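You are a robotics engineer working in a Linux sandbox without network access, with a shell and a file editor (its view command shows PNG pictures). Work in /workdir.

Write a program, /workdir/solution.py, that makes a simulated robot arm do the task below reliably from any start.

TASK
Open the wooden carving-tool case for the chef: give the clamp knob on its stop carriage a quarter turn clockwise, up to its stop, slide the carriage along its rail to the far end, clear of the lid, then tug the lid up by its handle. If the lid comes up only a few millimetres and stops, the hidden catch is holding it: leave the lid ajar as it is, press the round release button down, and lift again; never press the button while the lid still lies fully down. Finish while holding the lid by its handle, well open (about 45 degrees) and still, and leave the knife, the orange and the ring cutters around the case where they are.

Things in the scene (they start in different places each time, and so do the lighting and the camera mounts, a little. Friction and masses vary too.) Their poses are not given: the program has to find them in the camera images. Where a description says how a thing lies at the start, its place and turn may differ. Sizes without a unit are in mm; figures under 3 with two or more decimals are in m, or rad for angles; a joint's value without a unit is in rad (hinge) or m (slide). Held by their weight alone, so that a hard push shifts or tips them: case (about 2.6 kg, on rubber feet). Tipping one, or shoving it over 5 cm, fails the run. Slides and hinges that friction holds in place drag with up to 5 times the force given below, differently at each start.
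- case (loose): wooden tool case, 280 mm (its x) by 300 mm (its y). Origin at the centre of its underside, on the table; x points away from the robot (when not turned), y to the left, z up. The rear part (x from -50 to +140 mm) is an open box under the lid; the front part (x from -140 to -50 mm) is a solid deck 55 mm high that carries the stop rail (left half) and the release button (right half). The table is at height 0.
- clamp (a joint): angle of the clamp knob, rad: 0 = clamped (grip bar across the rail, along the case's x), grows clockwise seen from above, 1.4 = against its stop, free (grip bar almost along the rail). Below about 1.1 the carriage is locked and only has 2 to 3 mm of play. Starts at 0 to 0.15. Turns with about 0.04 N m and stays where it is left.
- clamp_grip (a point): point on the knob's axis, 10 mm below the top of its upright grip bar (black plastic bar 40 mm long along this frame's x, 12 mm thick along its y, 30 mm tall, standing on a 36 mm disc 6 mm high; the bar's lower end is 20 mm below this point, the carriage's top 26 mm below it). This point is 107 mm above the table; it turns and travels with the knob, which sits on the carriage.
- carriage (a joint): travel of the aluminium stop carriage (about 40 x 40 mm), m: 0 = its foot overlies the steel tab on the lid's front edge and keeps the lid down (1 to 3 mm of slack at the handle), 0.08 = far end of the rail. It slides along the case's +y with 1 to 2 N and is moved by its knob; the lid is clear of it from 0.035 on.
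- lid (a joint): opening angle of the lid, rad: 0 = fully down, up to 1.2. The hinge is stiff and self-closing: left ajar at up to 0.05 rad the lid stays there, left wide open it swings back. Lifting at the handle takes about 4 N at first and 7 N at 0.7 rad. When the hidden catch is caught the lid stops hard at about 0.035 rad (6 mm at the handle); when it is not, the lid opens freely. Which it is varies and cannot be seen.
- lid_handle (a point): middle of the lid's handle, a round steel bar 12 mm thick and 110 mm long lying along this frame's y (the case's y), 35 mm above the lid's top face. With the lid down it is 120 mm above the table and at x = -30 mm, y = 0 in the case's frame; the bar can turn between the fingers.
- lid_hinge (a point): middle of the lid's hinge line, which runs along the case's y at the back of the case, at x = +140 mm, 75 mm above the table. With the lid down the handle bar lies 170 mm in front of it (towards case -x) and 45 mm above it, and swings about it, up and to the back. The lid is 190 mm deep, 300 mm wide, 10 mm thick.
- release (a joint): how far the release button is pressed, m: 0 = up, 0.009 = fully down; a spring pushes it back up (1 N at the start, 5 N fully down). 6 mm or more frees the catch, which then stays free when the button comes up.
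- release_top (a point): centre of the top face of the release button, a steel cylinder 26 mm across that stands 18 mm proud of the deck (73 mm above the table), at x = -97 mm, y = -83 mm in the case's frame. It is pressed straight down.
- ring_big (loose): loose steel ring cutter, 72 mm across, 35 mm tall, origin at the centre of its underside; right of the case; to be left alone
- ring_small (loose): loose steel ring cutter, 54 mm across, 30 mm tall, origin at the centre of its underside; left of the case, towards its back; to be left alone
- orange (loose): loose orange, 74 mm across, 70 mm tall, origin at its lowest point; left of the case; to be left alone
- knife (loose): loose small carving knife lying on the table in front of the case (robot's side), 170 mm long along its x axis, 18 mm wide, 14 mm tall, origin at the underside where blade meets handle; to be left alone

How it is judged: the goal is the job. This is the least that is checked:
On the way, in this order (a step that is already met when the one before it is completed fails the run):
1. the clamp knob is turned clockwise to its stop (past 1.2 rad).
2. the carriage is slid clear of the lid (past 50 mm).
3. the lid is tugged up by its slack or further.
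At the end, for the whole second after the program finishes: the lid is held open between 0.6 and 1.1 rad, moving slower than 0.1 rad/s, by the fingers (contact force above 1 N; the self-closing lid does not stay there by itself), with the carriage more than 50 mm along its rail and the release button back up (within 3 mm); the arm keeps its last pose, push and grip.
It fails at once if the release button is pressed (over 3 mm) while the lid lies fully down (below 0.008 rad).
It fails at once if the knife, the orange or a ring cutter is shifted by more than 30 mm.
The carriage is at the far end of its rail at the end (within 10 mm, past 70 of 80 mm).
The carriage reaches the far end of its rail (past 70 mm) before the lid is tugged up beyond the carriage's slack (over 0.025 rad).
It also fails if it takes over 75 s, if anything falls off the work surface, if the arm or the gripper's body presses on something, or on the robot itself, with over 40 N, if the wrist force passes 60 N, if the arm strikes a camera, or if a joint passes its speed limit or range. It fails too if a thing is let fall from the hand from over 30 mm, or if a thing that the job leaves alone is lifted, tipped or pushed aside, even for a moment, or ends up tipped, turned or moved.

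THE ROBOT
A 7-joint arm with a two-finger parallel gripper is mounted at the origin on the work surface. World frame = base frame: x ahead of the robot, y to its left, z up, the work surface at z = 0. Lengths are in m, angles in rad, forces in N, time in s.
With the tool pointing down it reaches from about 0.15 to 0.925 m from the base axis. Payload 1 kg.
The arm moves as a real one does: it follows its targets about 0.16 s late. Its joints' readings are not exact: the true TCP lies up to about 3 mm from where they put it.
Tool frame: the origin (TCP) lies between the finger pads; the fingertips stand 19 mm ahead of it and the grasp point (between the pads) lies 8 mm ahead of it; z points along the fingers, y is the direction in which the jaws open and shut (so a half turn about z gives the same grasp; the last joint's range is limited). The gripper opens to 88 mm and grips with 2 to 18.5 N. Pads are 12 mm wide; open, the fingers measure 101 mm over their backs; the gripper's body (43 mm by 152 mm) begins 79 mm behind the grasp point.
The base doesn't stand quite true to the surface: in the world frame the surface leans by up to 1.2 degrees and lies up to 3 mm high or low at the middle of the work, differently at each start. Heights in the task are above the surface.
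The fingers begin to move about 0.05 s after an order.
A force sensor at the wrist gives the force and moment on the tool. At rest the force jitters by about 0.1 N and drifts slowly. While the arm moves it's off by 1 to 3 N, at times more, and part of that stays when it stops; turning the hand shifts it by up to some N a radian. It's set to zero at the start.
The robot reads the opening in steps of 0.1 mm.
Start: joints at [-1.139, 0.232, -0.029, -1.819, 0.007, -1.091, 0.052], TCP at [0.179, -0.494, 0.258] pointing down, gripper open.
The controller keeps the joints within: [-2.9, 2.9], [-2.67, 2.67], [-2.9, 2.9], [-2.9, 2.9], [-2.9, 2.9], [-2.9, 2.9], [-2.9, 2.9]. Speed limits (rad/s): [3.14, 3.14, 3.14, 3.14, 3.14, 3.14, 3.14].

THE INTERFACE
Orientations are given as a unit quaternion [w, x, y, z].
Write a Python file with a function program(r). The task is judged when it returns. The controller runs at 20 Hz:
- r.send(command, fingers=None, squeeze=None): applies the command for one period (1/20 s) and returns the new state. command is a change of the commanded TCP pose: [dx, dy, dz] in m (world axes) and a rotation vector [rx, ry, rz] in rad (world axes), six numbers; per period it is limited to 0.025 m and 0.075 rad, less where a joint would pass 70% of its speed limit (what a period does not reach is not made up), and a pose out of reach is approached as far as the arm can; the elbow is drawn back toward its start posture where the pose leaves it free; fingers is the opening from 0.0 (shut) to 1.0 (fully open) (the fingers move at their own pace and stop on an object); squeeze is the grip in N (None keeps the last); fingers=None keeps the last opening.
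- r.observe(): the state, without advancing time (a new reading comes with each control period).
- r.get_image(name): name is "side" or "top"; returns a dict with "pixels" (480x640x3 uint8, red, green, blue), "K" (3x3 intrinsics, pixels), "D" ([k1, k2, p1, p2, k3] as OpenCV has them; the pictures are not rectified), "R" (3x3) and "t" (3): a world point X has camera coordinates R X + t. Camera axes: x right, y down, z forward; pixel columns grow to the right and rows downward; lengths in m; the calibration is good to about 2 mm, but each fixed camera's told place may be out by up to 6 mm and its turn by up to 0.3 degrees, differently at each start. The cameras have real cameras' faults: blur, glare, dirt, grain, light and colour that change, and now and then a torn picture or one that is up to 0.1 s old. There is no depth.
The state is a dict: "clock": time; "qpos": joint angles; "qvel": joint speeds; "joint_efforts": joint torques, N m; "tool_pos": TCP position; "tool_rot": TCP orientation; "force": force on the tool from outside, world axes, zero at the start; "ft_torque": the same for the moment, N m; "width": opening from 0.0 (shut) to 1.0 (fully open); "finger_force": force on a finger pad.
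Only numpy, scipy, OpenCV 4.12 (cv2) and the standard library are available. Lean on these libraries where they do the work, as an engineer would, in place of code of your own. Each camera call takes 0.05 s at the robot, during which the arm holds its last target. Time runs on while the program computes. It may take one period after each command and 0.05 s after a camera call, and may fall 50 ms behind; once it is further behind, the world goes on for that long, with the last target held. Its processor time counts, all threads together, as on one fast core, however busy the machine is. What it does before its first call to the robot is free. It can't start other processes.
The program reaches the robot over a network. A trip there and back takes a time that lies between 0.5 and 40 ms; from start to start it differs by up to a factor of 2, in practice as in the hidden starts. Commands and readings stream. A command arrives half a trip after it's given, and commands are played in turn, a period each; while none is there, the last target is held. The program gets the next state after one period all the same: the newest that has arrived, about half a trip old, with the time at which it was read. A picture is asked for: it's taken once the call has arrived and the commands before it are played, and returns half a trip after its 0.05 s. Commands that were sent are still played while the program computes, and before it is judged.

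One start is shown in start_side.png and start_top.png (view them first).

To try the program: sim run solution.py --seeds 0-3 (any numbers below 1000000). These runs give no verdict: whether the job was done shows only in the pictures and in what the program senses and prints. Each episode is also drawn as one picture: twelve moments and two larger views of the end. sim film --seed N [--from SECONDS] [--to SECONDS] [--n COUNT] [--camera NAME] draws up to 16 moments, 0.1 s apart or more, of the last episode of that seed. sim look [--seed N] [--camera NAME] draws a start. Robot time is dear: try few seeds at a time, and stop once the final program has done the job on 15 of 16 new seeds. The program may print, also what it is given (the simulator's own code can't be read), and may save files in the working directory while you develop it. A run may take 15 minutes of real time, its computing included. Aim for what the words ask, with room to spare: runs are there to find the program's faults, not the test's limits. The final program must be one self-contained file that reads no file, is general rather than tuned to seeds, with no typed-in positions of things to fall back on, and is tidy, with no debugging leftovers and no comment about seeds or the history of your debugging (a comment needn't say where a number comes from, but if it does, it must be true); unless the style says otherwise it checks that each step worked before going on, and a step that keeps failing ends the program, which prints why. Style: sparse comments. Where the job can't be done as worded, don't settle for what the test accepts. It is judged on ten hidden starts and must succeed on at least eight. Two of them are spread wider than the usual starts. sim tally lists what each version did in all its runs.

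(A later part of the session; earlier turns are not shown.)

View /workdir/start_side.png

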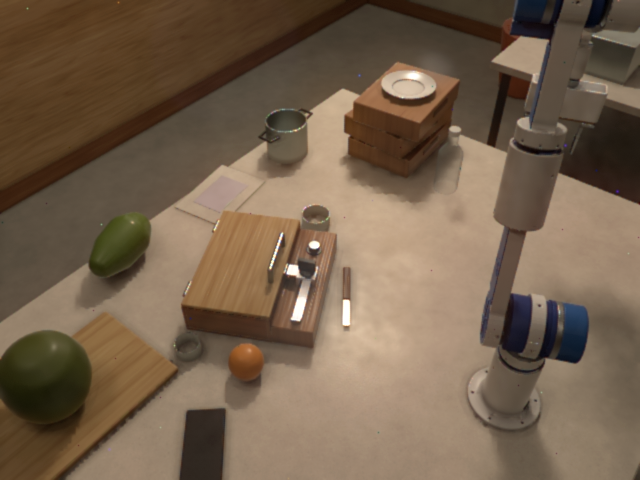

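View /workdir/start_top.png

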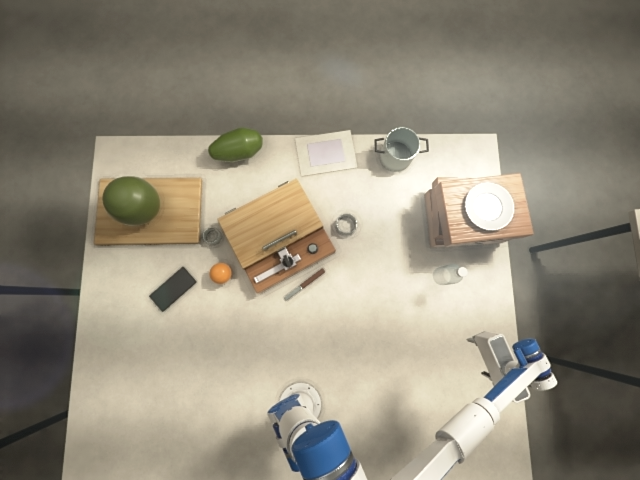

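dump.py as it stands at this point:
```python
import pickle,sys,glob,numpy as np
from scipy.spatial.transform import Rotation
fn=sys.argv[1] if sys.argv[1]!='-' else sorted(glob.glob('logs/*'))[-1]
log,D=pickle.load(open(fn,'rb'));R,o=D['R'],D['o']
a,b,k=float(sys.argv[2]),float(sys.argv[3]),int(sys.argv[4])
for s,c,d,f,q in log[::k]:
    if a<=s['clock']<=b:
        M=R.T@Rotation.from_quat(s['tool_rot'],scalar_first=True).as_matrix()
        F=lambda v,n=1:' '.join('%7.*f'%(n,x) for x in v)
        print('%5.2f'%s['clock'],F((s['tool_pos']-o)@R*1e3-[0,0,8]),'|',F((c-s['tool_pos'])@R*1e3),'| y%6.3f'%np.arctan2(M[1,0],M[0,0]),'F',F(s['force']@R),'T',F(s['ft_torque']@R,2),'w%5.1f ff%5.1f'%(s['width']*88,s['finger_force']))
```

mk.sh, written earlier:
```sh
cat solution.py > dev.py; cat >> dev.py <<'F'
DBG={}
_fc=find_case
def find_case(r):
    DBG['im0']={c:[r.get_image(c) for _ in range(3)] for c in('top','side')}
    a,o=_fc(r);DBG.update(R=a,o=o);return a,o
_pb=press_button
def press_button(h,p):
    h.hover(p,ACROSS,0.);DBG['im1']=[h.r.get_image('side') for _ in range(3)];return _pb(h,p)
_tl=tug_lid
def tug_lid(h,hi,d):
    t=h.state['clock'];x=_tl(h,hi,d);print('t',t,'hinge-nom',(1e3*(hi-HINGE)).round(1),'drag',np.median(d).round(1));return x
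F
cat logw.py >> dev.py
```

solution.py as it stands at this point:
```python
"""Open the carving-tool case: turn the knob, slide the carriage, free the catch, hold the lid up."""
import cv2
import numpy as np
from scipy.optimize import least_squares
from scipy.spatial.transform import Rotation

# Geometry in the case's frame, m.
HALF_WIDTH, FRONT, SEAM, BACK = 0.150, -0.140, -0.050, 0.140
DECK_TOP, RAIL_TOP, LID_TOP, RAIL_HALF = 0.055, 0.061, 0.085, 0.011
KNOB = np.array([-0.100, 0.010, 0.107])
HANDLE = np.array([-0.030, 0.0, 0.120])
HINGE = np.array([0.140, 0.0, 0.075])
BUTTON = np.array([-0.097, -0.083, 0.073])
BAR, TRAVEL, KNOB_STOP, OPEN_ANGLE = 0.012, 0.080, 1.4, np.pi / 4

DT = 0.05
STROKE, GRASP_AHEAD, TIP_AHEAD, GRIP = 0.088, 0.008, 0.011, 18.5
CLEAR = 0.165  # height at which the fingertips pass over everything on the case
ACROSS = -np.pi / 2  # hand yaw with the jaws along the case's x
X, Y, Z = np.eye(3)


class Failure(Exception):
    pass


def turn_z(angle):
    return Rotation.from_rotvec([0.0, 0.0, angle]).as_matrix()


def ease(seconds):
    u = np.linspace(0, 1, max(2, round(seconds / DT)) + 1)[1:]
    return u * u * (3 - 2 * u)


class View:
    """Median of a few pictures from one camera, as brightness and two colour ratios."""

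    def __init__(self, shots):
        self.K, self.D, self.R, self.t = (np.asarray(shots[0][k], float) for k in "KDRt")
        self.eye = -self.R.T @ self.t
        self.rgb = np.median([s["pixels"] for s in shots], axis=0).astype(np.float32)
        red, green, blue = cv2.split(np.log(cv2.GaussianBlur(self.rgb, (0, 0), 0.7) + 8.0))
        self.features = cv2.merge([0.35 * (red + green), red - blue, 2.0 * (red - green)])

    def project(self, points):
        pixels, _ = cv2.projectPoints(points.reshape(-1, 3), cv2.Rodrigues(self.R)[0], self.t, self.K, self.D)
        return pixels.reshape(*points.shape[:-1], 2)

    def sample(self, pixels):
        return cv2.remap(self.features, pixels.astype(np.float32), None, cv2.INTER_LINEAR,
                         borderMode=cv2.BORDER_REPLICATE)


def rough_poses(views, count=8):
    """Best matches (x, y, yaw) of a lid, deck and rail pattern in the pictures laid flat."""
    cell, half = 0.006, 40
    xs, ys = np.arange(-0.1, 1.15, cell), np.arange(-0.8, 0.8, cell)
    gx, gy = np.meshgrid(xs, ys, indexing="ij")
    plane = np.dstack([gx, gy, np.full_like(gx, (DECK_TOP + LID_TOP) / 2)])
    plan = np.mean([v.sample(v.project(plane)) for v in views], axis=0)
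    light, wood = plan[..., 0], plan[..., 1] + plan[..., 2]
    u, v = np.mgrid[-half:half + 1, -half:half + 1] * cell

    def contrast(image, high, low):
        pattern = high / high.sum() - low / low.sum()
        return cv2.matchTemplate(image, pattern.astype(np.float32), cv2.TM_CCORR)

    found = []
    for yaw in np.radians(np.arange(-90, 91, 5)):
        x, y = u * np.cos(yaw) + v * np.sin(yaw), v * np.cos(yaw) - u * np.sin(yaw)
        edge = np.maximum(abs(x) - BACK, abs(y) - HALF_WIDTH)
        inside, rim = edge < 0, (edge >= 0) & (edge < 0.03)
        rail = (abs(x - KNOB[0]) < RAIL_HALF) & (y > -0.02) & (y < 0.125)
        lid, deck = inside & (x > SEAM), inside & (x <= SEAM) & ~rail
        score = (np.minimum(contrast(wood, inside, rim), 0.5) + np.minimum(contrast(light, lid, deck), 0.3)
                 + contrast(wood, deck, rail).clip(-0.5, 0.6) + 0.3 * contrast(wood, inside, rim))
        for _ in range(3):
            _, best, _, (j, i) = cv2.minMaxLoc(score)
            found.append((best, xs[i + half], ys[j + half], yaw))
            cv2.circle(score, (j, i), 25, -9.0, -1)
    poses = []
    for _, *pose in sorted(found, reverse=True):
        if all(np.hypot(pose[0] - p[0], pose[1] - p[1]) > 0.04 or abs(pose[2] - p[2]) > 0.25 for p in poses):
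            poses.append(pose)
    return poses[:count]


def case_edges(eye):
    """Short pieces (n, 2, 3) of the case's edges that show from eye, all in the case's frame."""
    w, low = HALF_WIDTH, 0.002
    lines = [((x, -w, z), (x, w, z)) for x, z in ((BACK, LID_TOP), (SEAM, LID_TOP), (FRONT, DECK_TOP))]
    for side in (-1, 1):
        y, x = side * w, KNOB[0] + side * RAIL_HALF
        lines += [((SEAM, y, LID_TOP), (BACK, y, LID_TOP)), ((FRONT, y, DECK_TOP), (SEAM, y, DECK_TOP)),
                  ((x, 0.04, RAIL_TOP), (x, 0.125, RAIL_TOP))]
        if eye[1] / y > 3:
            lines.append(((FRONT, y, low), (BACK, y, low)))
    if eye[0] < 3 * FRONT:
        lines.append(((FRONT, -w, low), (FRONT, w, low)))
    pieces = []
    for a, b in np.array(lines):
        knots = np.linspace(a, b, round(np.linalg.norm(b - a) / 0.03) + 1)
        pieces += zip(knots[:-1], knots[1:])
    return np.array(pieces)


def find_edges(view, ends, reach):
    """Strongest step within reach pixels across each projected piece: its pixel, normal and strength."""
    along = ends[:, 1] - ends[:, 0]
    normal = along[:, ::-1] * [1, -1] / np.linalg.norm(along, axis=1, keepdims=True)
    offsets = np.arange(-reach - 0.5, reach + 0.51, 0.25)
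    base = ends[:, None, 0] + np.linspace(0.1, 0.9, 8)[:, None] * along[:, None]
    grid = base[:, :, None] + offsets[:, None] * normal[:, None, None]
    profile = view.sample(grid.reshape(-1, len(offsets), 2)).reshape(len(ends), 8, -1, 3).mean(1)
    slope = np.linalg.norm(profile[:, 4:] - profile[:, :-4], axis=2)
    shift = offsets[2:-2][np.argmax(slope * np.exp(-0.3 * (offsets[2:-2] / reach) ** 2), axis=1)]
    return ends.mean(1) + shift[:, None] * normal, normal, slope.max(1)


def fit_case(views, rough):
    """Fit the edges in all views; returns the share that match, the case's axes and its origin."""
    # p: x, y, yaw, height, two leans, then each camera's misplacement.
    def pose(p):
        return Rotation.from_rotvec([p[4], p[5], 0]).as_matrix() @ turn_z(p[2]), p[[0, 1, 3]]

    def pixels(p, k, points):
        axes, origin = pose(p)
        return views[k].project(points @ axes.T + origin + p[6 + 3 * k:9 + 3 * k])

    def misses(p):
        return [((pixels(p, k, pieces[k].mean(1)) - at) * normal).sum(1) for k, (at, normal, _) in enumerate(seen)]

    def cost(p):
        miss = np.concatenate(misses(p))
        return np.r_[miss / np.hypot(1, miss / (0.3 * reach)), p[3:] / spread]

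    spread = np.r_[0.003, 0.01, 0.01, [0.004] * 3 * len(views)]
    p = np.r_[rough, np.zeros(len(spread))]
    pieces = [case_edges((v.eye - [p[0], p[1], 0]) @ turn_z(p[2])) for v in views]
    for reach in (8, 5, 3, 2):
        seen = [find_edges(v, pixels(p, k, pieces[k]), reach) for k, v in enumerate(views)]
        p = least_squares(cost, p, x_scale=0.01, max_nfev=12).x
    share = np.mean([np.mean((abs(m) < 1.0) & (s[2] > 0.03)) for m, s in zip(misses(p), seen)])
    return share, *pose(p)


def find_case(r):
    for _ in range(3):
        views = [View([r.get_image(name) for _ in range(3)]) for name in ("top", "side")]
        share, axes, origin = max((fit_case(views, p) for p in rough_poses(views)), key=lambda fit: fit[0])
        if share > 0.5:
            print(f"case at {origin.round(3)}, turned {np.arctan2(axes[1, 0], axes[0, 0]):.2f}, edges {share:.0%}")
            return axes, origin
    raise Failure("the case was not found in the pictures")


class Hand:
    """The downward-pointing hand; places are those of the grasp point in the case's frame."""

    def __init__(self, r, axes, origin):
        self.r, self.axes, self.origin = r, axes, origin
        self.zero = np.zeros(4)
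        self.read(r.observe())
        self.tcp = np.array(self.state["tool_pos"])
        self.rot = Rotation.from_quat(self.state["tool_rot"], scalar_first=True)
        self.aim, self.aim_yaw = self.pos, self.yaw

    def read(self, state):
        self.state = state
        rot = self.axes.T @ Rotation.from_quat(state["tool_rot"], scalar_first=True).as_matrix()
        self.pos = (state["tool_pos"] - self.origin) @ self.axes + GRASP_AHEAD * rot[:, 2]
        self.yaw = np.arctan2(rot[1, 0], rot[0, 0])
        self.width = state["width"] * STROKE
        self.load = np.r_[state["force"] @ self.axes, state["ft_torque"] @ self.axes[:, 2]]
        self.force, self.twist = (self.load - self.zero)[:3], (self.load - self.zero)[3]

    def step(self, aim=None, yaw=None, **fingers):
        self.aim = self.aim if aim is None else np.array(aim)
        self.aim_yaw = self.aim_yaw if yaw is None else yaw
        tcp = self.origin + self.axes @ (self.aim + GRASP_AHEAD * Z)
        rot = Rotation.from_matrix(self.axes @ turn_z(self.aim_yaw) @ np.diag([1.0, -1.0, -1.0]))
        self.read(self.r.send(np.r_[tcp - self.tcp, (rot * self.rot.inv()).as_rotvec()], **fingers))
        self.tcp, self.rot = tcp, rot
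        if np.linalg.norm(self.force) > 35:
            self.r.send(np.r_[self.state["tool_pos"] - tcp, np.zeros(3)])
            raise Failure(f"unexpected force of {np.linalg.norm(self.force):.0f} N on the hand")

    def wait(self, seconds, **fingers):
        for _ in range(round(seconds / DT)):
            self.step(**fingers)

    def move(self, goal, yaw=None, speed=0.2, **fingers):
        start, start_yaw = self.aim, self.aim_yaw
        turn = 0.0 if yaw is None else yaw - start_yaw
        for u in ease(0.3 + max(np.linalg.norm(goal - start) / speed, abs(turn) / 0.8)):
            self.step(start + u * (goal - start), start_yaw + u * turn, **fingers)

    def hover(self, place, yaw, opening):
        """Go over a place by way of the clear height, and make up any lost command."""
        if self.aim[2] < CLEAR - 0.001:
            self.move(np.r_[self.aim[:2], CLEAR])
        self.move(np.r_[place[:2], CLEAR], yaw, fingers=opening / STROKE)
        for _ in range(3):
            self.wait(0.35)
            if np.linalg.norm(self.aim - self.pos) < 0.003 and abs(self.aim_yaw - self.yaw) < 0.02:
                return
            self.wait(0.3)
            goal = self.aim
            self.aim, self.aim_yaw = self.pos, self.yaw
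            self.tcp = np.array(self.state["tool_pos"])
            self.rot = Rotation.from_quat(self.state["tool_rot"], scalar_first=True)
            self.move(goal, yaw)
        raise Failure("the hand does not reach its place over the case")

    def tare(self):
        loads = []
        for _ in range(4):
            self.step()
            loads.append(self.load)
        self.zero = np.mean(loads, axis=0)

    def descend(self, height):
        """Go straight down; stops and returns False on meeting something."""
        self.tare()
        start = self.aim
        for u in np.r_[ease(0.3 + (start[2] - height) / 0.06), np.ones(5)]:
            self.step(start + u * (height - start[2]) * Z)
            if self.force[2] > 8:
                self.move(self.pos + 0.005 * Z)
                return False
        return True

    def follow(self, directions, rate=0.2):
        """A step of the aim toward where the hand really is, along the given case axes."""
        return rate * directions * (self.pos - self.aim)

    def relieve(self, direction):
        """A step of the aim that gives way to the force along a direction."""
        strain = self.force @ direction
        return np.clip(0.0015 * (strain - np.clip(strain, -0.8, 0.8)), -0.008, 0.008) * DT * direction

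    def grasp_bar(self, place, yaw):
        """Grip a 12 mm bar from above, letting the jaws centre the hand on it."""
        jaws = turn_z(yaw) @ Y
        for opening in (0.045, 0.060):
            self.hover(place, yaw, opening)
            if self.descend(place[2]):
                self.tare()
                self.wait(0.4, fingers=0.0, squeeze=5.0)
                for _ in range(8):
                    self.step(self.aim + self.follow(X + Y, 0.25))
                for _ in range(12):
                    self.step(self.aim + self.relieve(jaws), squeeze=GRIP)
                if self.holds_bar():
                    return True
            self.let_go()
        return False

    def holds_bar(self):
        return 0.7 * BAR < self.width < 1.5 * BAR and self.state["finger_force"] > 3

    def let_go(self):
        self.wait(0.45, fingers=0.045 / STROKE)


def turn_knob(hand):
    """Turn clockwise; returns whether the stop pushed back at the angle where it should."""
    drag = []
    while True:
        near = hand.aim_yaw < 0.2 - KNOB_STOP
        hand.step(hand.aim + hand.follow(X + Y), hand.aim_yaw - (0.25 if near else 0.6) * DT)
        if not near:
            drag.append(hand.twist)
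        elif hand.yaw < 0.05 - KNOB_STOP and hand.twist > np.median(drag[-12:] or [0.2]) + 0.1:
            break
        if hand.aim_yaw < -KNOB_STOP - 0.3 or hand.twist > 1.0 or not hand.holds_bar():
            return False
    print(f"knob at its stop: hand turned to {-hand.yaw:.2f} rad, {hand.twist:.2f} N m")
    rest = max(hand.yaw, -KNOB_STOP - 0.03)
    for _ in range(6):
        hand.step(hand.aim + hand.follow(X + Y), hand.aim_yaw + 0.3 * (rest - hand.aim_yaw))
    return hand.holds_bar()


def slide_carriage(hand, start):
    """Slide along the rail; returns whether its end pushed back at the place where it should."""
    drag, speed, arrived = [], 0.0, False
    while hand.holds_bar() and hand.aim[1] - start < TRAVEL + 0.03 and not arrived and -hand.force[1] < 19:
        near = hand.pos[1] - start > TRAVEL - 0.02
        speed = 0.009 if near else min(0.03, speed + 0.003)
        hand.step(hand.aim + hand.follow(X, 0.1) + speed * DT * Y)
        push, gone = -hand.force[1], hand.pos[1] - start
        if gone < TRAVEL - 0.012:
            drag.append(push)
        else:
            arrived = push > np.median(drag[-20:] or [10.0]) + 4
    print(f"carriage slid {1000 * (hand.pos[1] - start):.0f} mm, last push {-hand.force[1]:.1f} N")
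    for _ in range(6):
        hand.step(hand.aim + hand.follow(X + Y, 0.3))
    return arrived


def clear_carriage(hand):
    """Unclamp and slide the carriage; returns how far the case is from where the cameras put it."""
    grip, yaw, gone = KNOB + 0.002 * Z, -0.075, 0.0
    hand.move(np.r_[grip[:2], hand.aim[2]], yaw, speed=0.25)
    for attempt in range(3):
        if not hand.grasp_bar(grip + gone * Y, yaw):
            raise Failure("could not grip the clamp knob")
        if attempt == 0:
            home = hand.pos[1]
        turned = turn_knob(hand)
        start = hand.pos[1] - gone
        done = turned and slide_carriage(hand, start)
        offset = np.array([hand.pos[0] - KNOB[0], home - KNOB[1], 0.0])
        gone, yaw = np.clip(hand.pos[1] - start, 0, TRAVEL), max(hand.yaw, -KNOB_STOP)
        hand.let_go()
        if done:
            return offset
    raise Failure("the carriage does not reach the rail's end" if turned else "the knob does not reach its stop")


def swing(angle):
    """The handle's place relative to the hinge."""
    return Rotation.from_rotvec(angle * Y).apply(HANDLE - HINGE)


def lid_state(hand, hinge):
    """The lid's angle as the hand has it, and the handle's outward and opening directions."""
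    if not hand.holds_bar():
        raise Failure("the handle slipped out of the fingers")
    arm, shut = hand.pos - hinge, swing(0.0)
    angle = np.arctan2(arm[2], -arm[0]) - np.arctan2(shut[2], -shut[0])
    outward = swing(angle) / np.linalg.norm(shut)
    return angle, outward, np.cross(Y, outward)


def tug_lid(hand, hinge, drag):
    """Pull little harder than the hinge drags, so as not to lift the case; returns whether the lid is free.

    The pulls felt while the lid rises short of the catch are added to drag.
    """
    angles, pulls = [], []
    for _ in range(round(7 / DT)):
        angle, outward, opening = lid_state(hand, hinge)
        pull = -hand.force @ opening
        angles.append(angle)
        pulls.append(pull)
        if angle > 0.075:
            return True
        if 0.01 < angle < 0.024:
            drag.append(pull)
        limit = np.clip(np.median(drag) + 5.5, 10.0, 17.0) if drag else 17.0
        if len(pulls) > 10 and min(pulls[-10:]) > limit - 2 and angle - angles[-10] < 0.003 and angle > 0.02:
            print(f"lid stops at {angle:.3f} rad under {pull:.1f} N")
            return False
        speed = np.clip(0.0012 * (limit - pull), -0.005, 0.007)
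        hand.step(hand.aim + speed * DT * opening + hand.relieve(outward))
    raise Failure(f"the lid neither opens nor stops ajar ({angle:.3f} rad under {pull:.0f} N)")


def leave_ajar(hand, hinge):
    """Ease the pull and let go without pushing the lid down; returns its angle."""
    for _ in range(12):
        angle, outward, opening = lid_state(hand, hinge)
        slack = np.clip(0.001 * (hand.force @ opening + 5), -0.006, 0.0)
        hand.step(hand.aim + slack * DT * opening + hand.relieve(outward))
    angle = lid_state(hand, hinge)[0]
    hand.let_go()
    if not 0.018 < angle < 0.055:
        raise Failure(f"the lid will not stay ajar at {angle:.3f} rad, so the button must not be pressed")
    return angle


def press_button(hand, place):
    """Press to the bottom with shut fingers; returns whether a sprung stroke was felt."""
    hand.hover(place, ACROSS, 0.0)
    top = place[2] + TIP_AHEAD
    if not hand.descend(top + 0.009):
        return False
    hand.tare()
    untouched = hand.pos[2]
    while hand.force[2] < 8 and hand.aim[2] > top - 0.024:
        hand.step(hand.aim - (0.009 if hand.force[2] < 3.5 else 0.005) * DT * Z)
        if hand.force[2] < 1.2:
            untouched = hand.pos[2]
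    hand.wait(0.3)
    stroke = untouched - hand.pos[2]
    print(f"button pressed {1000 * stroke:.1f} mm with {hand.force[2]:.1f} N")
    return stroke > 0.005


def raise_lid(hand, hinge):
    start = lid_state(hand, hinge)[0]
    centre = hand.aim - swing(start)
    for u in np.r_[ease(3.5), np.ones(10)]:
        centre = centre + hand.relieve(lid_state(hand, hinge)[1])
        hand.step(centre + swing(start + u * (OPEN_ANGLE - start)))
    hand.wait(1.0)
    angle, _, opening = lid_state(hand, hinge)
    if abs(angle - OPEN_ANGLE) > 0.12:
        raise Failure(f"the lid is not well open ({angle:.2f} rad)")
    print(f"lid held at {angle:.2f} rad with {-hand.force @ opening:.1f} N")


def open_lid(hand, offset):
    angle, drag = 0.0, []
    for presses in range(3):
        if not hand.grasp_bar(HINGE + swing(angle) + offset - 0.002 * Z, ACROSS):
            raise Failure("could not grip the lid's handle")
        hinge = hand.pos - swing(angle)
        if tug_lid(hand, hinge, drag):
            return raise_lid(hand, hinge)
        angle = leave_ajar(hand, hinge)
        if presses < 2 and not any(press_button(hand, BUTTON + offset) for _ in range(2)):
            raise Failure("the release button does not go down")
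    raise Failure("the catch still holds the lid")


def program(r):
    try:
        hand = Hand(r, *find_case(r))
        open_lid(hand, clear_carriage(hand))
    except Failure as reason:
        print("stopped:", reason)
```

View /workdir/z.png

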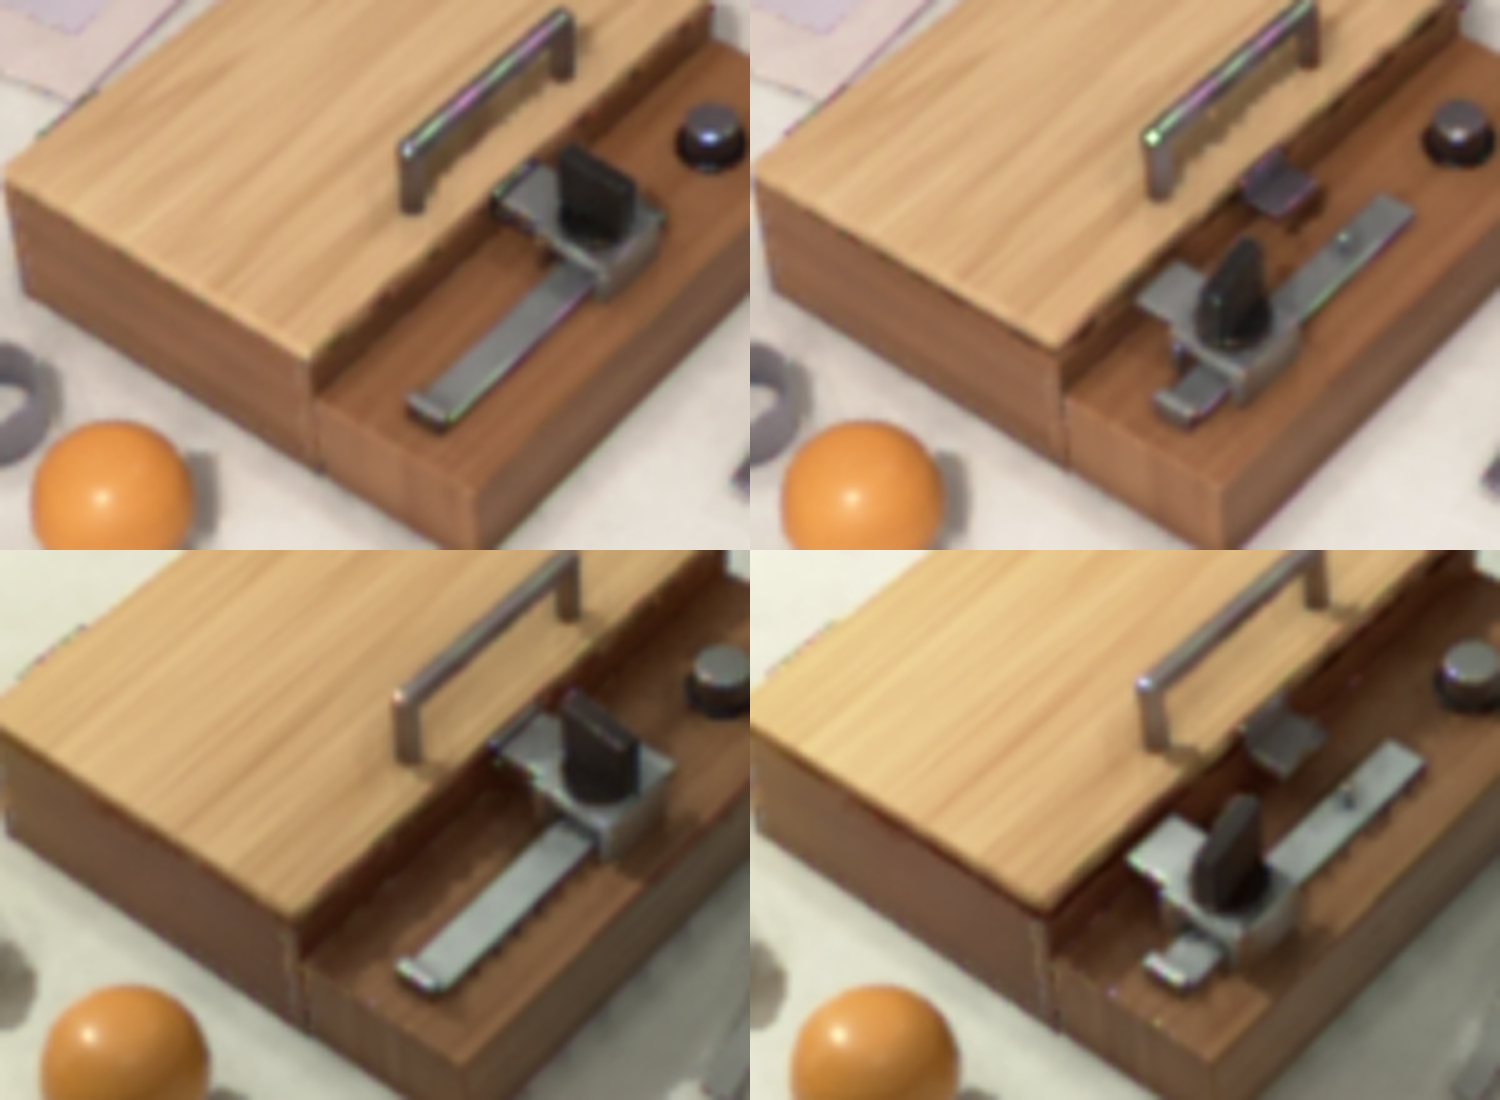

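```bash
cd /workdir; python3 - <<'E'
s=open('solution.py').read()
def rep(a,b):
    global s
    assert s.count(a)==1,a
    s=s.replace(a,b)
def between(a,b,new):
    global s
    i=s.index(a);j=s.index(b,i);s=s[:i]+new+s[j:]
rep("        self.zero = np.zeros(4)\n","        self.zero, self.load = np.zeros(4), np.zeros(4)\n")
rep('''        self.load = np.r_[state["force"] @ self.axes, state["ft_torque"] @ self.axes[:, 2]]
''','''        load = np.r_[state["force"] @ self.axes, state["ft_torque"] @ self.axes[:, 2]]
        self.load, self.rise = load, (load - self.load)[:3]
''')
between("    def relieve(","    def grasp_bar",'''    def comply(self, direction, wanted=0.0):
        """A step of the aim that brings the force on the hand along a direction toward the wanted one."""
        give = 0.00022 - 0.00012 * direction[2] ** 2  # m/N; the arm is stiffer up and down
        error = np.clip(self.force @ direction - wanted, -8, 8)
        return give * (3.5 * error * DT + self.rise @ direction) * direction

''')
rep("self.step(self.aim + self.relieve(jaws), squeeze=GRIP)","self.step(self.aim + self.comply(jaws) + self.comply(Z), squeeze=GRIP)")
rep("hand.step(hand.aim + hand.follow(X + Y), hand.aim_yaw - (","hand.step(hand.aim + hand.follow(X + Y) + hand.comply(Z, LEAN / 2), hand.aim_yaw - (")
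rep("ACROSS = ","LEAN = 9.0  # N down on the knob, which keeps the case's front feet from slipping\nACROSS = ")
between("    drag, speed, arrived","def swing",'''    for _ in range(12):
        hand.step(hand.aim + hand.comply(Z, LEAN))
    drag, speed, arrived = [], 0.0, False
    while hand.holds_bar() and hand.pos[1] - start < TRAVEL + 0.01 and not arrived and -hand.force[1] < 19:
        speed += np.clip((0.008 if hand.aim[1] - start > TRAVEL - 0.012 else 0.025) - speed, -0.002, 0.0012)
        hand.step(hand.aim + hand.follow(X, 0.1) + hand.comply(Z, LEAN) + speed * DT * Y)
        push, gone = -hand.force[1], hand.pos[1] - start
        if gone < TRAVEL - 0.01:
            drag.append(push)
        else:
            arrived = push > np.median(drag[-20:] or [10.0]) + 3.5
    print(f"carriage slid {1000 * (hand.pos[1] - start):.0f} mm, last push {-hand.force[1]:.1f} N")
    for _ in range(10):
        hand.step(hand.aim + hand.follow(X + Y, 0.3) + hand.comply(Z, 2.0))
    return arrived


def clear_carriage(hand):
    """Unclamp and slide the carriage; returns how far the case is from where the cameras put it."""
    grip, yaw, gone = KNOB + 0.002 * Z, -0.075, 0.0
    hand.move(np.r_[grip[:2], hand.aim[2]], yaw, speed=0.25)
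    for attempt in range(3):
        if not hand.grasp_bar(grip, yaw):
            raise Failure("could not grip the clamp knob")
        if attempt == 0:
            home = hand.pos[1]
        turned = turn_knob(hand)
        start = hand.pos[1] - gone
        done = turned and slide_carriage(hand, start)
        gone, yaw = hand.pos[1] - start, max(hand.yaw, -KNOB_STOP)
        grip = np.r_[hand.pos[0], home + gone, grip[2]]
        hand.let_go()
        if done:
            return (grip - KNOB - TRAVEL * Y) * (X + Y)
        gone = min(gone, TRAVEL - 0.005)
    raise Failure("the carriage does not reach the rail's end" if turned else "the knob does not reach its stop")


''')
between("        limit = np.clip(np.median(drag)","    raise Failure(f\"the lid neither",'''        limit = min(np.median(drag) + 5.5, 17.0) if drag else 17.0
        if len(pulls) > 8 and min(pulls[-8:]) > limit - 2 and angle - angles[-8] < 0.002 and angle > 0.02:
            print(f"lid stops at {angle:.3f} rad under {pull:.1f} N")
            return False
        ahead = np.clip(hand.comply(opening, -limit) @ opening, -0.001, 0.005 * DT)
        hand.step(hand.aim + ahead * opening + hand.comply(outward))
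''')
rep('''        if angle > 0.075:
            return True
''','''        if angle > 0.075:
            return True
''')
rep("range(round(7 / DT))","range(round(9 / DT))")
rep("        ahead = np.clip(hand.comply(opening, -limit) @ opening, -0.001, 0.005 * DT)\n",
"""        rising = pull < limit - 3.5
        ahead = 0.004 * DT if rising else min(hand.comply(opening, -limit) @ opening, 0.004 * DT)
""")
between("        slack = np.clip","    angle = lid_state(hand, hinge)[0]\n    hand.let_go",'''        hand.step(hand.aim + hand.comply(opening, -5.0) + hand.comply(outward))
''')
rep("        angle, outward, opening = lid_state(hand, hinge)\n        hand.step(hand.aim + hand.comply(opening, -5.0)","        _, outward, opening = lid_state(hand, hinge)\n        hand.step(hand.aim + hand.comply(opening, -5.0)")
rep("hand.relieve(lid_state","hand.comply(lid_state")
open('solution.py','w').write(s)
E
sh mk.sh; sim run dev.py --seeds 3-5 | tee out.txt; L=($(grep -o 'logs/l.*pkl' out.txt)); python3 dump.py ${L[0]} 8 21 5; echo; python3 dump.py ${L[2]} 23 30 3
```

```text
seed 3: ran (48.69 s, 0.91 s of it while the program computed)
  peaks (forces smoothed over 0.04 s; joint_speed as a share of its limit): {'wrist_N': 13.49, 'joint_speed': 0.17}
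  printed:
    case at [ 0.56   0.017 -0.   ], turned 0.46, edges 90%
    knob at its stop: hand turned to 1.45 rad, 0.29 N m
    carriage slid 81 mm, last push 9.9 N
    lid stops at 0.035 rad under 10.3 N
    t 24.375 hinge-nom [-1.4  2.3 -1.9] drag 4.4
    button pressed 8.2 mm with 10.5 N
    t 40.3 hinge-nom [-1.7  2.3 -1.8] drag 4.4
    lid held at 0.77 rad with 7.8 N
    /workdir/logs/l1799226884239133856.pkl
seed 4: ran (47.1 s, 0.9 s of it while the program computed)
  peaks (forces smoothed over 0.04 s; joint_speed as a share of its limit): {'wrist_N': 12.52, 'joint_speed': 0.17}
  printed:
    case at [ 0.568 -0.021 -0.003], turned 0.27, edges 92%
    knob at its stop: hand turned to 1.43 rad, 0.27 N m
    carriage slid 80 mm, last push 6.9 N
    lid stops at 0.034 rad under 10.2 N
    t 23.8333 hinge-nom [-0.5 -1.8 -1.6] drag 4.4
    button pressed 7.7 mm with 10.3 N
    t 38.825 hinge-nom [-0.7 -1.8 -1.5] drag 4.4
    lid held at 0.78 rad with 7.2 N
    /workdir/logs/l1799226883381629853.pkl
seed 5: ran (47.6 s, 0.94 s of it while the program computed)
  peaks (forces smoothed over 0.04 s; joint_speed as a share of its limit): {'wrist_N': 13.96, 'joint_speed': 0.17}
  printed:
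    case at [ 0.573 -0.051 -0.002], turned 0.01, edges 85%
    knob at its stop: hand turned to 1.44 rad, 0.24 N m
    carriage slid 79 mm, last push 7.8 N
    lid stops at 0.035 rad under 11.2 N
    t 23.7583 hinge-nom [-1.8 -4.5 -1.6] drag 4.5
    button pressed 8.2 mm with 10.1 N
    t 39.3667 hinge-nom [-2.  -4.5 -1.6] drag 4.5
    lid held at 0.78 rad with 7.4 N
    /workdir/logs/l1799226883801518323.pkl
seed 3 drawn, picture: /workdir/pics/film_20_3.png
seed 4 drawn, picture: /workdir/pics/film_20_4.png
seed 5 drawn, picture: /workdir/pics/film_20_5.png
3 run
 8.03  -100.1    12.3   109.2 |     0.0    -1.0    -0.2 | y-0.072 F    -1.3     5.2     3.9 T    0.93    0.18    0.00 w 12.0 ff  5.0
 8.28  -100.1    12.4   109.3 |     0.0    -0.2    -0.3 | y-0.073 F    -1.3     4.9     2.5 T    0.86    0.11   -0.00 w 12.0 ff  5.0
 8.53  -100.1    12.4   109.3 |     0.1     0.6    -0.1 | y-0.074 F    -0.6     4.4     1.2 T    0.84    0.04    0.04 w 11.8 ff 18.5
 8.78  -100.2    12.5   109.3 |     0.2     1.1    -0.3 | y-0.075 F    -0.1     3.7    -0.6 T    0.62   -0.03    0.05 w 11.8 ff 18.5
 9.03  -100.2    12.6   109.3 |     0.1     0.6    -0.7 | y-0.082 F     0.6     2.2    -1.4 T    0.39   -0.07    0.15 w 11.8 ff 18.6
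 9.28  -100.1    12.4   109.3 |     0.0     0.3    -0.7 | y-0.199 F    -2.0     3.5     1.8 T    0.68    0.13    0.17 w 11.8 ff 18.6
 9.53  -100.2    12.2   109.3 |     0.0     0.2    -0.8 | y-0.347 F    -1.5     3.5     3.1 T    0.75    0.14    0.15 w 11.8 ff 18.6
 9.78  -100.2    12.1   109.3 |     0.0     0.1    -0.9 | y-0.497 F    -1.4     4.4     3.1 T    0.80    0.16    0.17 w 11.8 ff 18.6
10.03  -100.2    12.0   109.2 |     0.0     0.1    -1.0 | y-0.647 F    -1.5     5.2     2.9 T    0.86    0.19    0.16 w 11.8 ff 18.6
10.28  -100.3    11.8   109.2 |     0.1     0.1    -0.8 | y-0.797 F    -1.5     3.6     4.0 T    0.91    0.21    0.17 w 11.8 ff 18.6
10.53  -100.4    11.7   109.2 |     0.1     0.1    -1.0 | y-0.947 F    -2.1     4.9     3.8 T    0.90    0.19    0.16 w 11.8 ff 18.6
10.78  -100.5    11.7   109.2 |     0.1     0.1    -1.0 | y-1.097 F    -2.2     5.1     3.3 T    0.94    0.23    0.18 w 11.8 ff 18.6
11.03  -100.6    11.6   109.2 |     0.1     0.1    -0.9 | y-1.221 F    -2.1     4.7     4.5 T    0.96    0.21    0.17 w 11.8 ff 18.6
11.28  -100.7    11.5   109.2 |     0.1     0.0    -0.7 | y-1.290 F    -2.3     5.4     4.8 T    1.01    0.23    0.17 w 11.8 ff 18.6
11.53  -100.8    11.5   109.2 |     0.1     0.0    -0.8 | y-1.353 F    -2.1     5.3     4.5 T    1.01    0.20    0.16 w 11.8 ff 18.6
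11.78  -100.8    11.5   109.2 |     0.1     0.0    -0.8 | y-1.415 F    -2.3     4.8     4.3 T    1.01    0.20    0.18 w 11.8 ff 18.6
12.03  -100.9    11.2   109.1 |     0.1     0.2    -0.8 | y-1.477 F    -1.9     4.3     4.3 T    0.83    0.27    0.28 w 12.1 ff 19.2
12.28  -100.7    11.0   109.0 |    -0.1     0.2    -0.8 | y-1.458 F    -4.0     7.1     9.9 T    1.34    0.65    0.15 w 12.0 ff 18.6
12.53  -100.7    11.0   109.0 |    -0.1     0.2    -0.7 | y-1.443 F    -3.8     7.1     9.3 T    1.34    0.57    0.04 w 11.8 ff 18.3
12.78  -100.7    11.0   109.0 |    -0.1     0.2    -0.7 | y-1.441 F    -3.4     7.0     9.0 T    1.33    0.55    0.03 w 11.8 ff 18.2
13.03  -100.7    11.0   109.1 |    -0.1     0.8    -0.7 | y-1.441 F    -3.3     6.8     8.8 T    1.29    0.54    0.02 w 11.8 ff 18.2
13.28  -100.8    11.1   109.1 |    -0.0     2.8    -0.8 | y-1.442 F    -3.7     5.0     7.6 T    0.99    0.50    0.01 w 11.8 ff 18.2
13.53  -100.8    11.5   109.1 |     0.0     6.1    -1.2 | y-1.444 F    -2.6     1.5     5.1 T    0.36    0.39    0.02 w 11.8 ff 18.3
13.78  -100.9    12.2   109.2 |     0.1    10.5    -1.9 | y-1.446 F    -2.4    -6.4     3.6 T   -1.05    0.32    0.06 w 12.0 ff 18.3
14.03  -100.9    16.2   109.1 |     0.1    12.7    -2.3 | y-1.449 F    -2.3    -5.3     4.7 T   -1.03    0.28    0.08 w 12.0 ff 18.3
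14.28  -100.9    22.0   109.1 |     0.1    13.1    -2.4 | y-1.449 F    -2.0    -5.7     5.3 T   -1.02    0.34    0.07 w 12.0 ff 18.4
14.53  -100.9    28.2   109.0 |     0.0    13.2    -2.4 | y-1.450 F    -2.2    -5.4     6.3 T   -1.06    0.39    0.08 w 12.0 ff 18.4
14.78  -100.9    34.4   108.9 |     0.0    13.2    -2.4 | y-1.450 F    -2.7    -5.9     7.4 T   -1.03    0.45    0.07 w 12.0 ff 18.4
15.03  -100.9    40.6   108.9 |     0.0    13.2    -2.5 | y-1.450 F    -3.6    -6.3     7.1 T   -1.03    0.48    0.08 w 12.0 ff 18.4
15.28  -100.9    46.9   108.8 |     0.0    13.2    -2.4 | y-1.450 F    -3.5    -5.9     8.0 T   -1.04    0.48    0.08 w 12.0 ff 18.4
15.53  -100.9    53.3   108.8 |     0.0    13.1    -2.5 | y-1.450 F    -2.6    -6.2     8.0 T   -1.05    0.51    0.08 w 12.0 ff 18.4
15.78  -100.9    59.5   108.7 |     0.0    13.1    -2.4 | y-1.450 F    -2.6    -6.2     8.2 T   -1.05    0.53    0.09 w 12.0 ff 18.4
16.02  -100.9    65.8   108.7 |     0.0    13.0    -2.4 | y-1.450 F    -3.9    -6.4     8.2 T   -1.04    0.55    0.10 w 12.0 ff 18.4
16.27  -100.9    72.1   108.7 |     0.0    12.0    -2.3 | y-1.450 F    -3.3    -6.2     9.4 T   -1.04    0.59    0.09 w 12.0 ff 18.4
16.52  -100.9    76.9   108.6 |     0.0    10.0    -2.3 | y-1.450 F    -3.7    -6.1     8.5 T   -1.04    0.57    0.08 w 12.0 ff 18.4
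16.77  -100.9    79.4   108.6 |     0.0     9.5    -2.2 | y-1.450 F    -3.6    -6.1     8.5 T   -1.04    0.58    0.08 w 12.0 ff 18.4
17.02  -100.9    81.5   108.6 |     0.0     9.4    -2.2 | y-1.450 F    -3.4    -6.0     9.2 T   -1.03    0.59    0.06 w 12.0 ff 18.4
17.27  -100.9    83.5   108.6 |     0.0     9.4    -2.2 | y-1.450 F    -3.2    -6.3     8.2 T   -1.03    0.56    0.09 w 12.0 ff 18.4
17.52  -100.9    85.5   108.6 |     0.0     9.4    -2.2 | y-1.450 F    -3.5    -5.8     8.4 T   -1.06    0.58    0.09 w 12.0 ff 18.4
17.77  -100.9    87.6   108.6 |     0.0     9.3    -2.1 | y-1.450 F    -2.9    -5.8     8.9 T   -1.02    0.57    0.07 w 12.0 ff 18.4
18.02  -100.9    89.6   108.6 |     0.0     9.3    -2.1 | y-1.450 F    -3.4    -6.2     9.1 T   -1.05    0.60    0.09 w 12.0 ff 18.4
18.27  -100.9    91.6   108.6 |     0.0     9.3    -2.1 | y-1.450 F    -3.2    -6.1     8.9 T   -1.06    0.57    0.08 w 12.0 ff 18.4
18.52  -100.9    92.2   108.6 |     0.0     7.2    -2.3 | y-1.450 F    -3.0   -10.7     7.4 T   -1.84    0.58    0.08 w 12.0 ff 18.4
18.77  -101.0    91.6   108.6 |     0.1     1.6    -1.8 | y-1.448 F    -1.9    -3.2     6.5 T   -0.47    0.30    0.08 w 12.0 ff 18.3
19.02  -101.0    91.3   108.6 |     0.0     0.6    -1.3 | y-1.443 F    -2.2     1.1     7.6 T    0.27    0.38    0.02 w 11.8 ff 18.2
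19.27  -101.1    91.1   107.6 |     0.1     0.7    -0.3 | y-1.440 F    -0.3     0.0    -0.1 T   -0.01    0.01    0.00 w 40.9 ff  0.0
19.52  -101.2    91.4   107.5 |     0.3     0.4     4.1 | y-1.439 F    -0.0    -0.4    -0.3 T   -0.00   -0.01   -0.02 w 44.9 ff  0.0
19.77  -101.7    91.6   118.0 |     0.7     0.3    25.3 | y-1.439 F    -0.5    -1.9     0.4 T   -0.00    0.00   -0.00 w 44.9 ff  0.0
20.02  -100.3    91.7   150.5 |    -0.6     0.1    14.5 | y-1.438 F    -1.0     0.6     0.4 T    0.00    0.01   -0.01 w 44.9 ff  0.0
20.27   -98.7    89.5   165.1 |    12.4   -16.2    -0.1 | y-1.441 F    -0.4     0.5    -0.6 T    0.04    0.02   -0.01 w 44.9 ff  0.0
20.52   -79.0    64.7   165.8 |    22.3   -29.1    -0.8 | y-1.478 F     0.1    -0.4     0.6 T    0.01    0.01   -0.02 w 44.9 ff  0.0
20.77   -50.1    27.7   165.5 |    16.5   -21.5    -0.5 | y-1.533 F    -1.5    -0.5    -1.1 T    0.01    0.00   -0.01 w 44.9 ff  0.0

23.01   -31.8    -4.4   118.3 |    -0.1     0.1    -0.3 | y-1.571 F     0.2     0.4     0.9 T    0.05    0.01   -0.01 w 11.7 ff  5.0
23.16   -31.7    -4.4   118.4 |    -0.0     0.1    -0.4 | y-1.570 F     0.1     0.5     0.3 T    0.09    0.01   -0.00 w 11.7 ff  5.0
23.31   -31.8    -4.4   118.4 |    -0.1     0.1    -0.4 | y-1.570 F     0.4     0.7    -0.4 T    0.11   -0.03   -0.01 w 11.2 ff 18.5
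23.46   -31.8    -4.4   118.4 |    -0.0     0.1    -0.5 | y-1.570 F     0.4     0.9    -0.4 T    0.17   -0.06   -0.00 w 11.2 ff 18.5
23.61   -31.8    -4.5   118.4 |    -0.1     0.1    -0.6 | y-1.570 F     0.4     0.8    -0.9 T    0.19   -0.03    0.00 w 11.2 ff 18.5
23.76   -31.8    -4.5   118.4 |    -0.1     0.1    -0.6 | y-1.570 F     0.5     1.2    -1.0 T    0.21   -0.05    0.00 w 11.2 ff 18.5
23.91   -31.8    -4.5   118.4 |     0.1     0.1    -0.0 | y-1.570 F     0.4     1.5    -1.2 T    0.25   -0.04   -0.02 w 11.2 ff 18.5
24.06   -31.8    -4.5   118.4 |     0.5     0.1     0.4 | y-1.570 F     1.5     1.5    -3.6 T    0.27   -0.20   -0.00 w 11.2 ff 18.5
24.21   -31.8    -4.5   118.5 |     1.3     0.1     0.7 | y-1.570 F     2.8     1.2    -4.6 T    0.24   -0.45   -0.02 w 11.2 ff 18.5
24.36   -31.6    -4.5   119.0 |     1.6     0.1     0.7 | y-1.571 F     1.2     1.7    -4.5 T    0.30   -0.21    0.01 w 11.2 ff 18.5
24.51   -31.4    -4.5   119.6 |     1.5     0.1     0.8 | y-1.571 F     0.3     1.9    -4.5 T    0.36   -0.02    0.01 w 11.2 ff 18.5
24.66   -31.2    -4.5   120.3 |     1.3     0.2     0.6 | y-1.571 F    -0.5     2.3    -4.3 T    0.40    0.14    0.00 w 11.2 ff 18.5
24.81   -31.0    -4.5   121.0 |     1.1     0.2     0.6 | y-1.571 F    -0.9     2.3    -4.0 T    0.43    0.28   -0.01 w 11.2 ff 18.5
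24.96   -30.8    -4.5   121.7 |     1.0     0.2     0.5 | y-1.571 F    -1.4     2.8    -4.0 T    0.48    0.40   -0.02 w 11.2 ff 18.5
25.11   -30.6    -4.6   122.4 |     0.7     0.2     0.4 | y-1.571 F    -1.4     2.7    -3.9 T    0.49    0.47   -0.02 w 11.2 ff 18.5
25.26   -30.4    -4.6   123.1 |     0.6     0.2     0.3 | y-1.571 F    -2.0     3.1    -4.1 T    0.55    0.53   -0.01 w 11.2 ff 18.5
25.41   -30.2    -4.6   123.8 |     0.3     0.2     0.3 | y-1.571 F    -2.3     3.6    -3.9 T    0.57    0.56   -0.02 w 11.2 ff 18.5
25.56   -30.1    -4.6   124.1 |     0.5     0.2     0.5 | y-1.571 F    -1.3     3.2    -6.7 T    0.55    0.40   -0.01 w 11.2 ff 18.5
25.71   -30.1    -4.6   124.2 |     0.9     0.2     0.1 | y-1.571 F    -0.5     3.1    -9.3 T    0.53    0.29   -0.00 w 11.2 ff 18.5
25.86   -30.1    -4.6   124.3 |     1.0     0.2    -0.2 | y-1.571 F    -1.1     3.0   -10.5 T    0.54    0.34   -0.02 w 11.2 ff 18.5
26.01   -30.1    -4.6   124.3 |     1.0     0.2    -0.4 | y-1.571 F    -1.6     3.1   -11.0 T    0.59    0.45   -0.01 w 11.2 ff 18.5
26.16   -30.1    -4.6   124.3 |     0.8     0.2    -0.8 | y-1.571 F    -2.7     3.8   -10.6 T    0.62    0.61   -0.00 w 11.2 ff 18.5
26.31   -30.0    -4.6   124.3 |     0.5     0.2    -1.0 | y-1.571 F    -3.5     3.7   -10.0 T    0.66    0.74   -0.01 w 11.2 ff 18.5
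26.46   -30.0    -4.6   124.3 |     0.1     0.3    -1.1 | y-1.571 F    -4.3     4.1    -9.0 T    0.69    0.91   -0.00 w 11.2 ff 18.5
26.61   -30.0    -4.6   124.3 |    -0.4     0.2    -1.1 | y-1.571 F    -5.0     4.2    -8.3 T    0.73    1.02   -0.00 w 11.2 ff 18.5
26.76   -25.0    -6.8   127.6 |    -5.4     2.4    -4.4 | y-1.570 F     0.7    -0.3    -0.1 T    0.00   -0.02   -0.01 w 25.6 ff  0.0
26.91   -25.2    -6.9   127.8 |    -5.2     2.6    -4.7 | y-1.572 F     0.5     0.3     0.1 T    0.01   -0.01   -0.00 w 43.7 ff  0.0
27.06   -28.0    -6.6   126.3 |    -2.4     2.2    -2.0 | y-1.573 F     0.9    -0.5    -0.4 T   -0.02   -0.04   -0.03 w 44.9 ff  0.0
27.21   -29.8    -6.4   126.0 |    -0.6     2.1    11.9 | y-1.573 F     0.3     0.5     0.2 T   -0.00   -0.03   -0.00 w 44.9 ff  0.0
27.36   -31.8    -6.2   134.6 |     1.5     1.8    21.3 | y-1.573 F     0.5     1.5    -1.0 T   -0.01   -0.03   -0.01 w 44.9 ff  0.0
27.51   -30.4    -5.8   152.4 |     0.0     1.4    12.6 | y-1.573 F     0.7     0.1     0.9 T   -0.01   -0.02   -0.00 w 44.9 ff  0.0
27.66   -29.9    -5.4   163.7 |    -6.1    -5.8     1.3 | y-1.572 F     0.3    -0.6     1.0 T   -0.01   -0.02   -0.02 w 38.6 ff  0.0
27.81   -33.2    -8.3   166.0 |   -16.8   -19.7    -1.0 | y-1.565 F     0.6    -0.4    -0.9 T    0.01   -0.05   -0.01 w 12.6 ff  0.0
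27.96   -46.3   -23.3   165.6 |   -21.4   -26.0    -0.7 | y-1.566 F     1.9     1.1     0.7 T    0.01   -0.04   -0.01 w  0.6 ff  0.0
28.11   -63.5   -44.8   165.8 |   -21.2   -24.9    -0.8 | y-1.570 F     0.4    -0.5     0.0 T   -0.02   -0.02   -0.01 w  0.4 ff  0.0
28.26   -80.6   -65.4   165.9 |   -15.8   -18.4    -0.9 | y-1.571 F     0.1     1.2    -0.7 T   -0.01   -0.02   -0.02 w  0.4 ff  0.0
28.41   -93.4   -80.8   165.9 |    -5.7    -6.1    -0.9 | y-1.572 F     1.5    -0.4     0.3 T   -0.03   -0.03   -0.01 w  0.4 ff  0.0
28.56   -98.1   -86.5   165.8 |    -1.0    -0.4    -0.8 | y-1.572 F     0.1     0.1     0.3 T    0.00   -0.03   -0.02 w  0.4 ff  0.0
28.71   -98.8   -87.5   165.7 |    -0.2     0.6    -0.8 | y-1.572 F     0.1    -0.2     0.0 T    0.01   -0.03   -0.02 w  0.4 ff  0.0
29.12   -99.0   -87.6   165.7 |    -0.1     0.6    -0.8 | y-1.571 F     0.3    -0.1    -0.2 T   -0.01   -0.02   -0.02 w  0.4 ff  0.0
29.27   -98.9   -87.5   165.7 |    -0.1     0.5    -0.7 | y-1.570 F     0.5    -0.2    -0.1 T   -0.00   -0.01   -0.01 w  0.4 ff  0.0
29.42   -98.9   -87.4   165.7 |    -0.1     0.5    -0.7 | y-1.571 F     0.5    -0.2    -0.1 T   -0.00    0.00   -0.01 w  0.4 ff  0.0
29.57   -98.9   -87.4   165.7 |    -0.1     0.5    -0.7 | y-1.571 F     0.3    -0.2     0.1 T   -0.03   -0.01   -0.02 w  0.4 ff  0.0
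29.72   -98.9   -87.4   165.7 |    -0.1     0.5    -0.7 | y-1.571 F     0.3    -0.1     0.1 T   -0.01   -0.02   -0.01 w  0.4 ff  0.0
29.87   -98.9   -87.4   165.7 |    -0.1     0.5    -1.0 | y-1.571 F     0.2    -0.3    -0.0 T    0.00   -0.01   -0.00 w  0.4 ff  0.0
```

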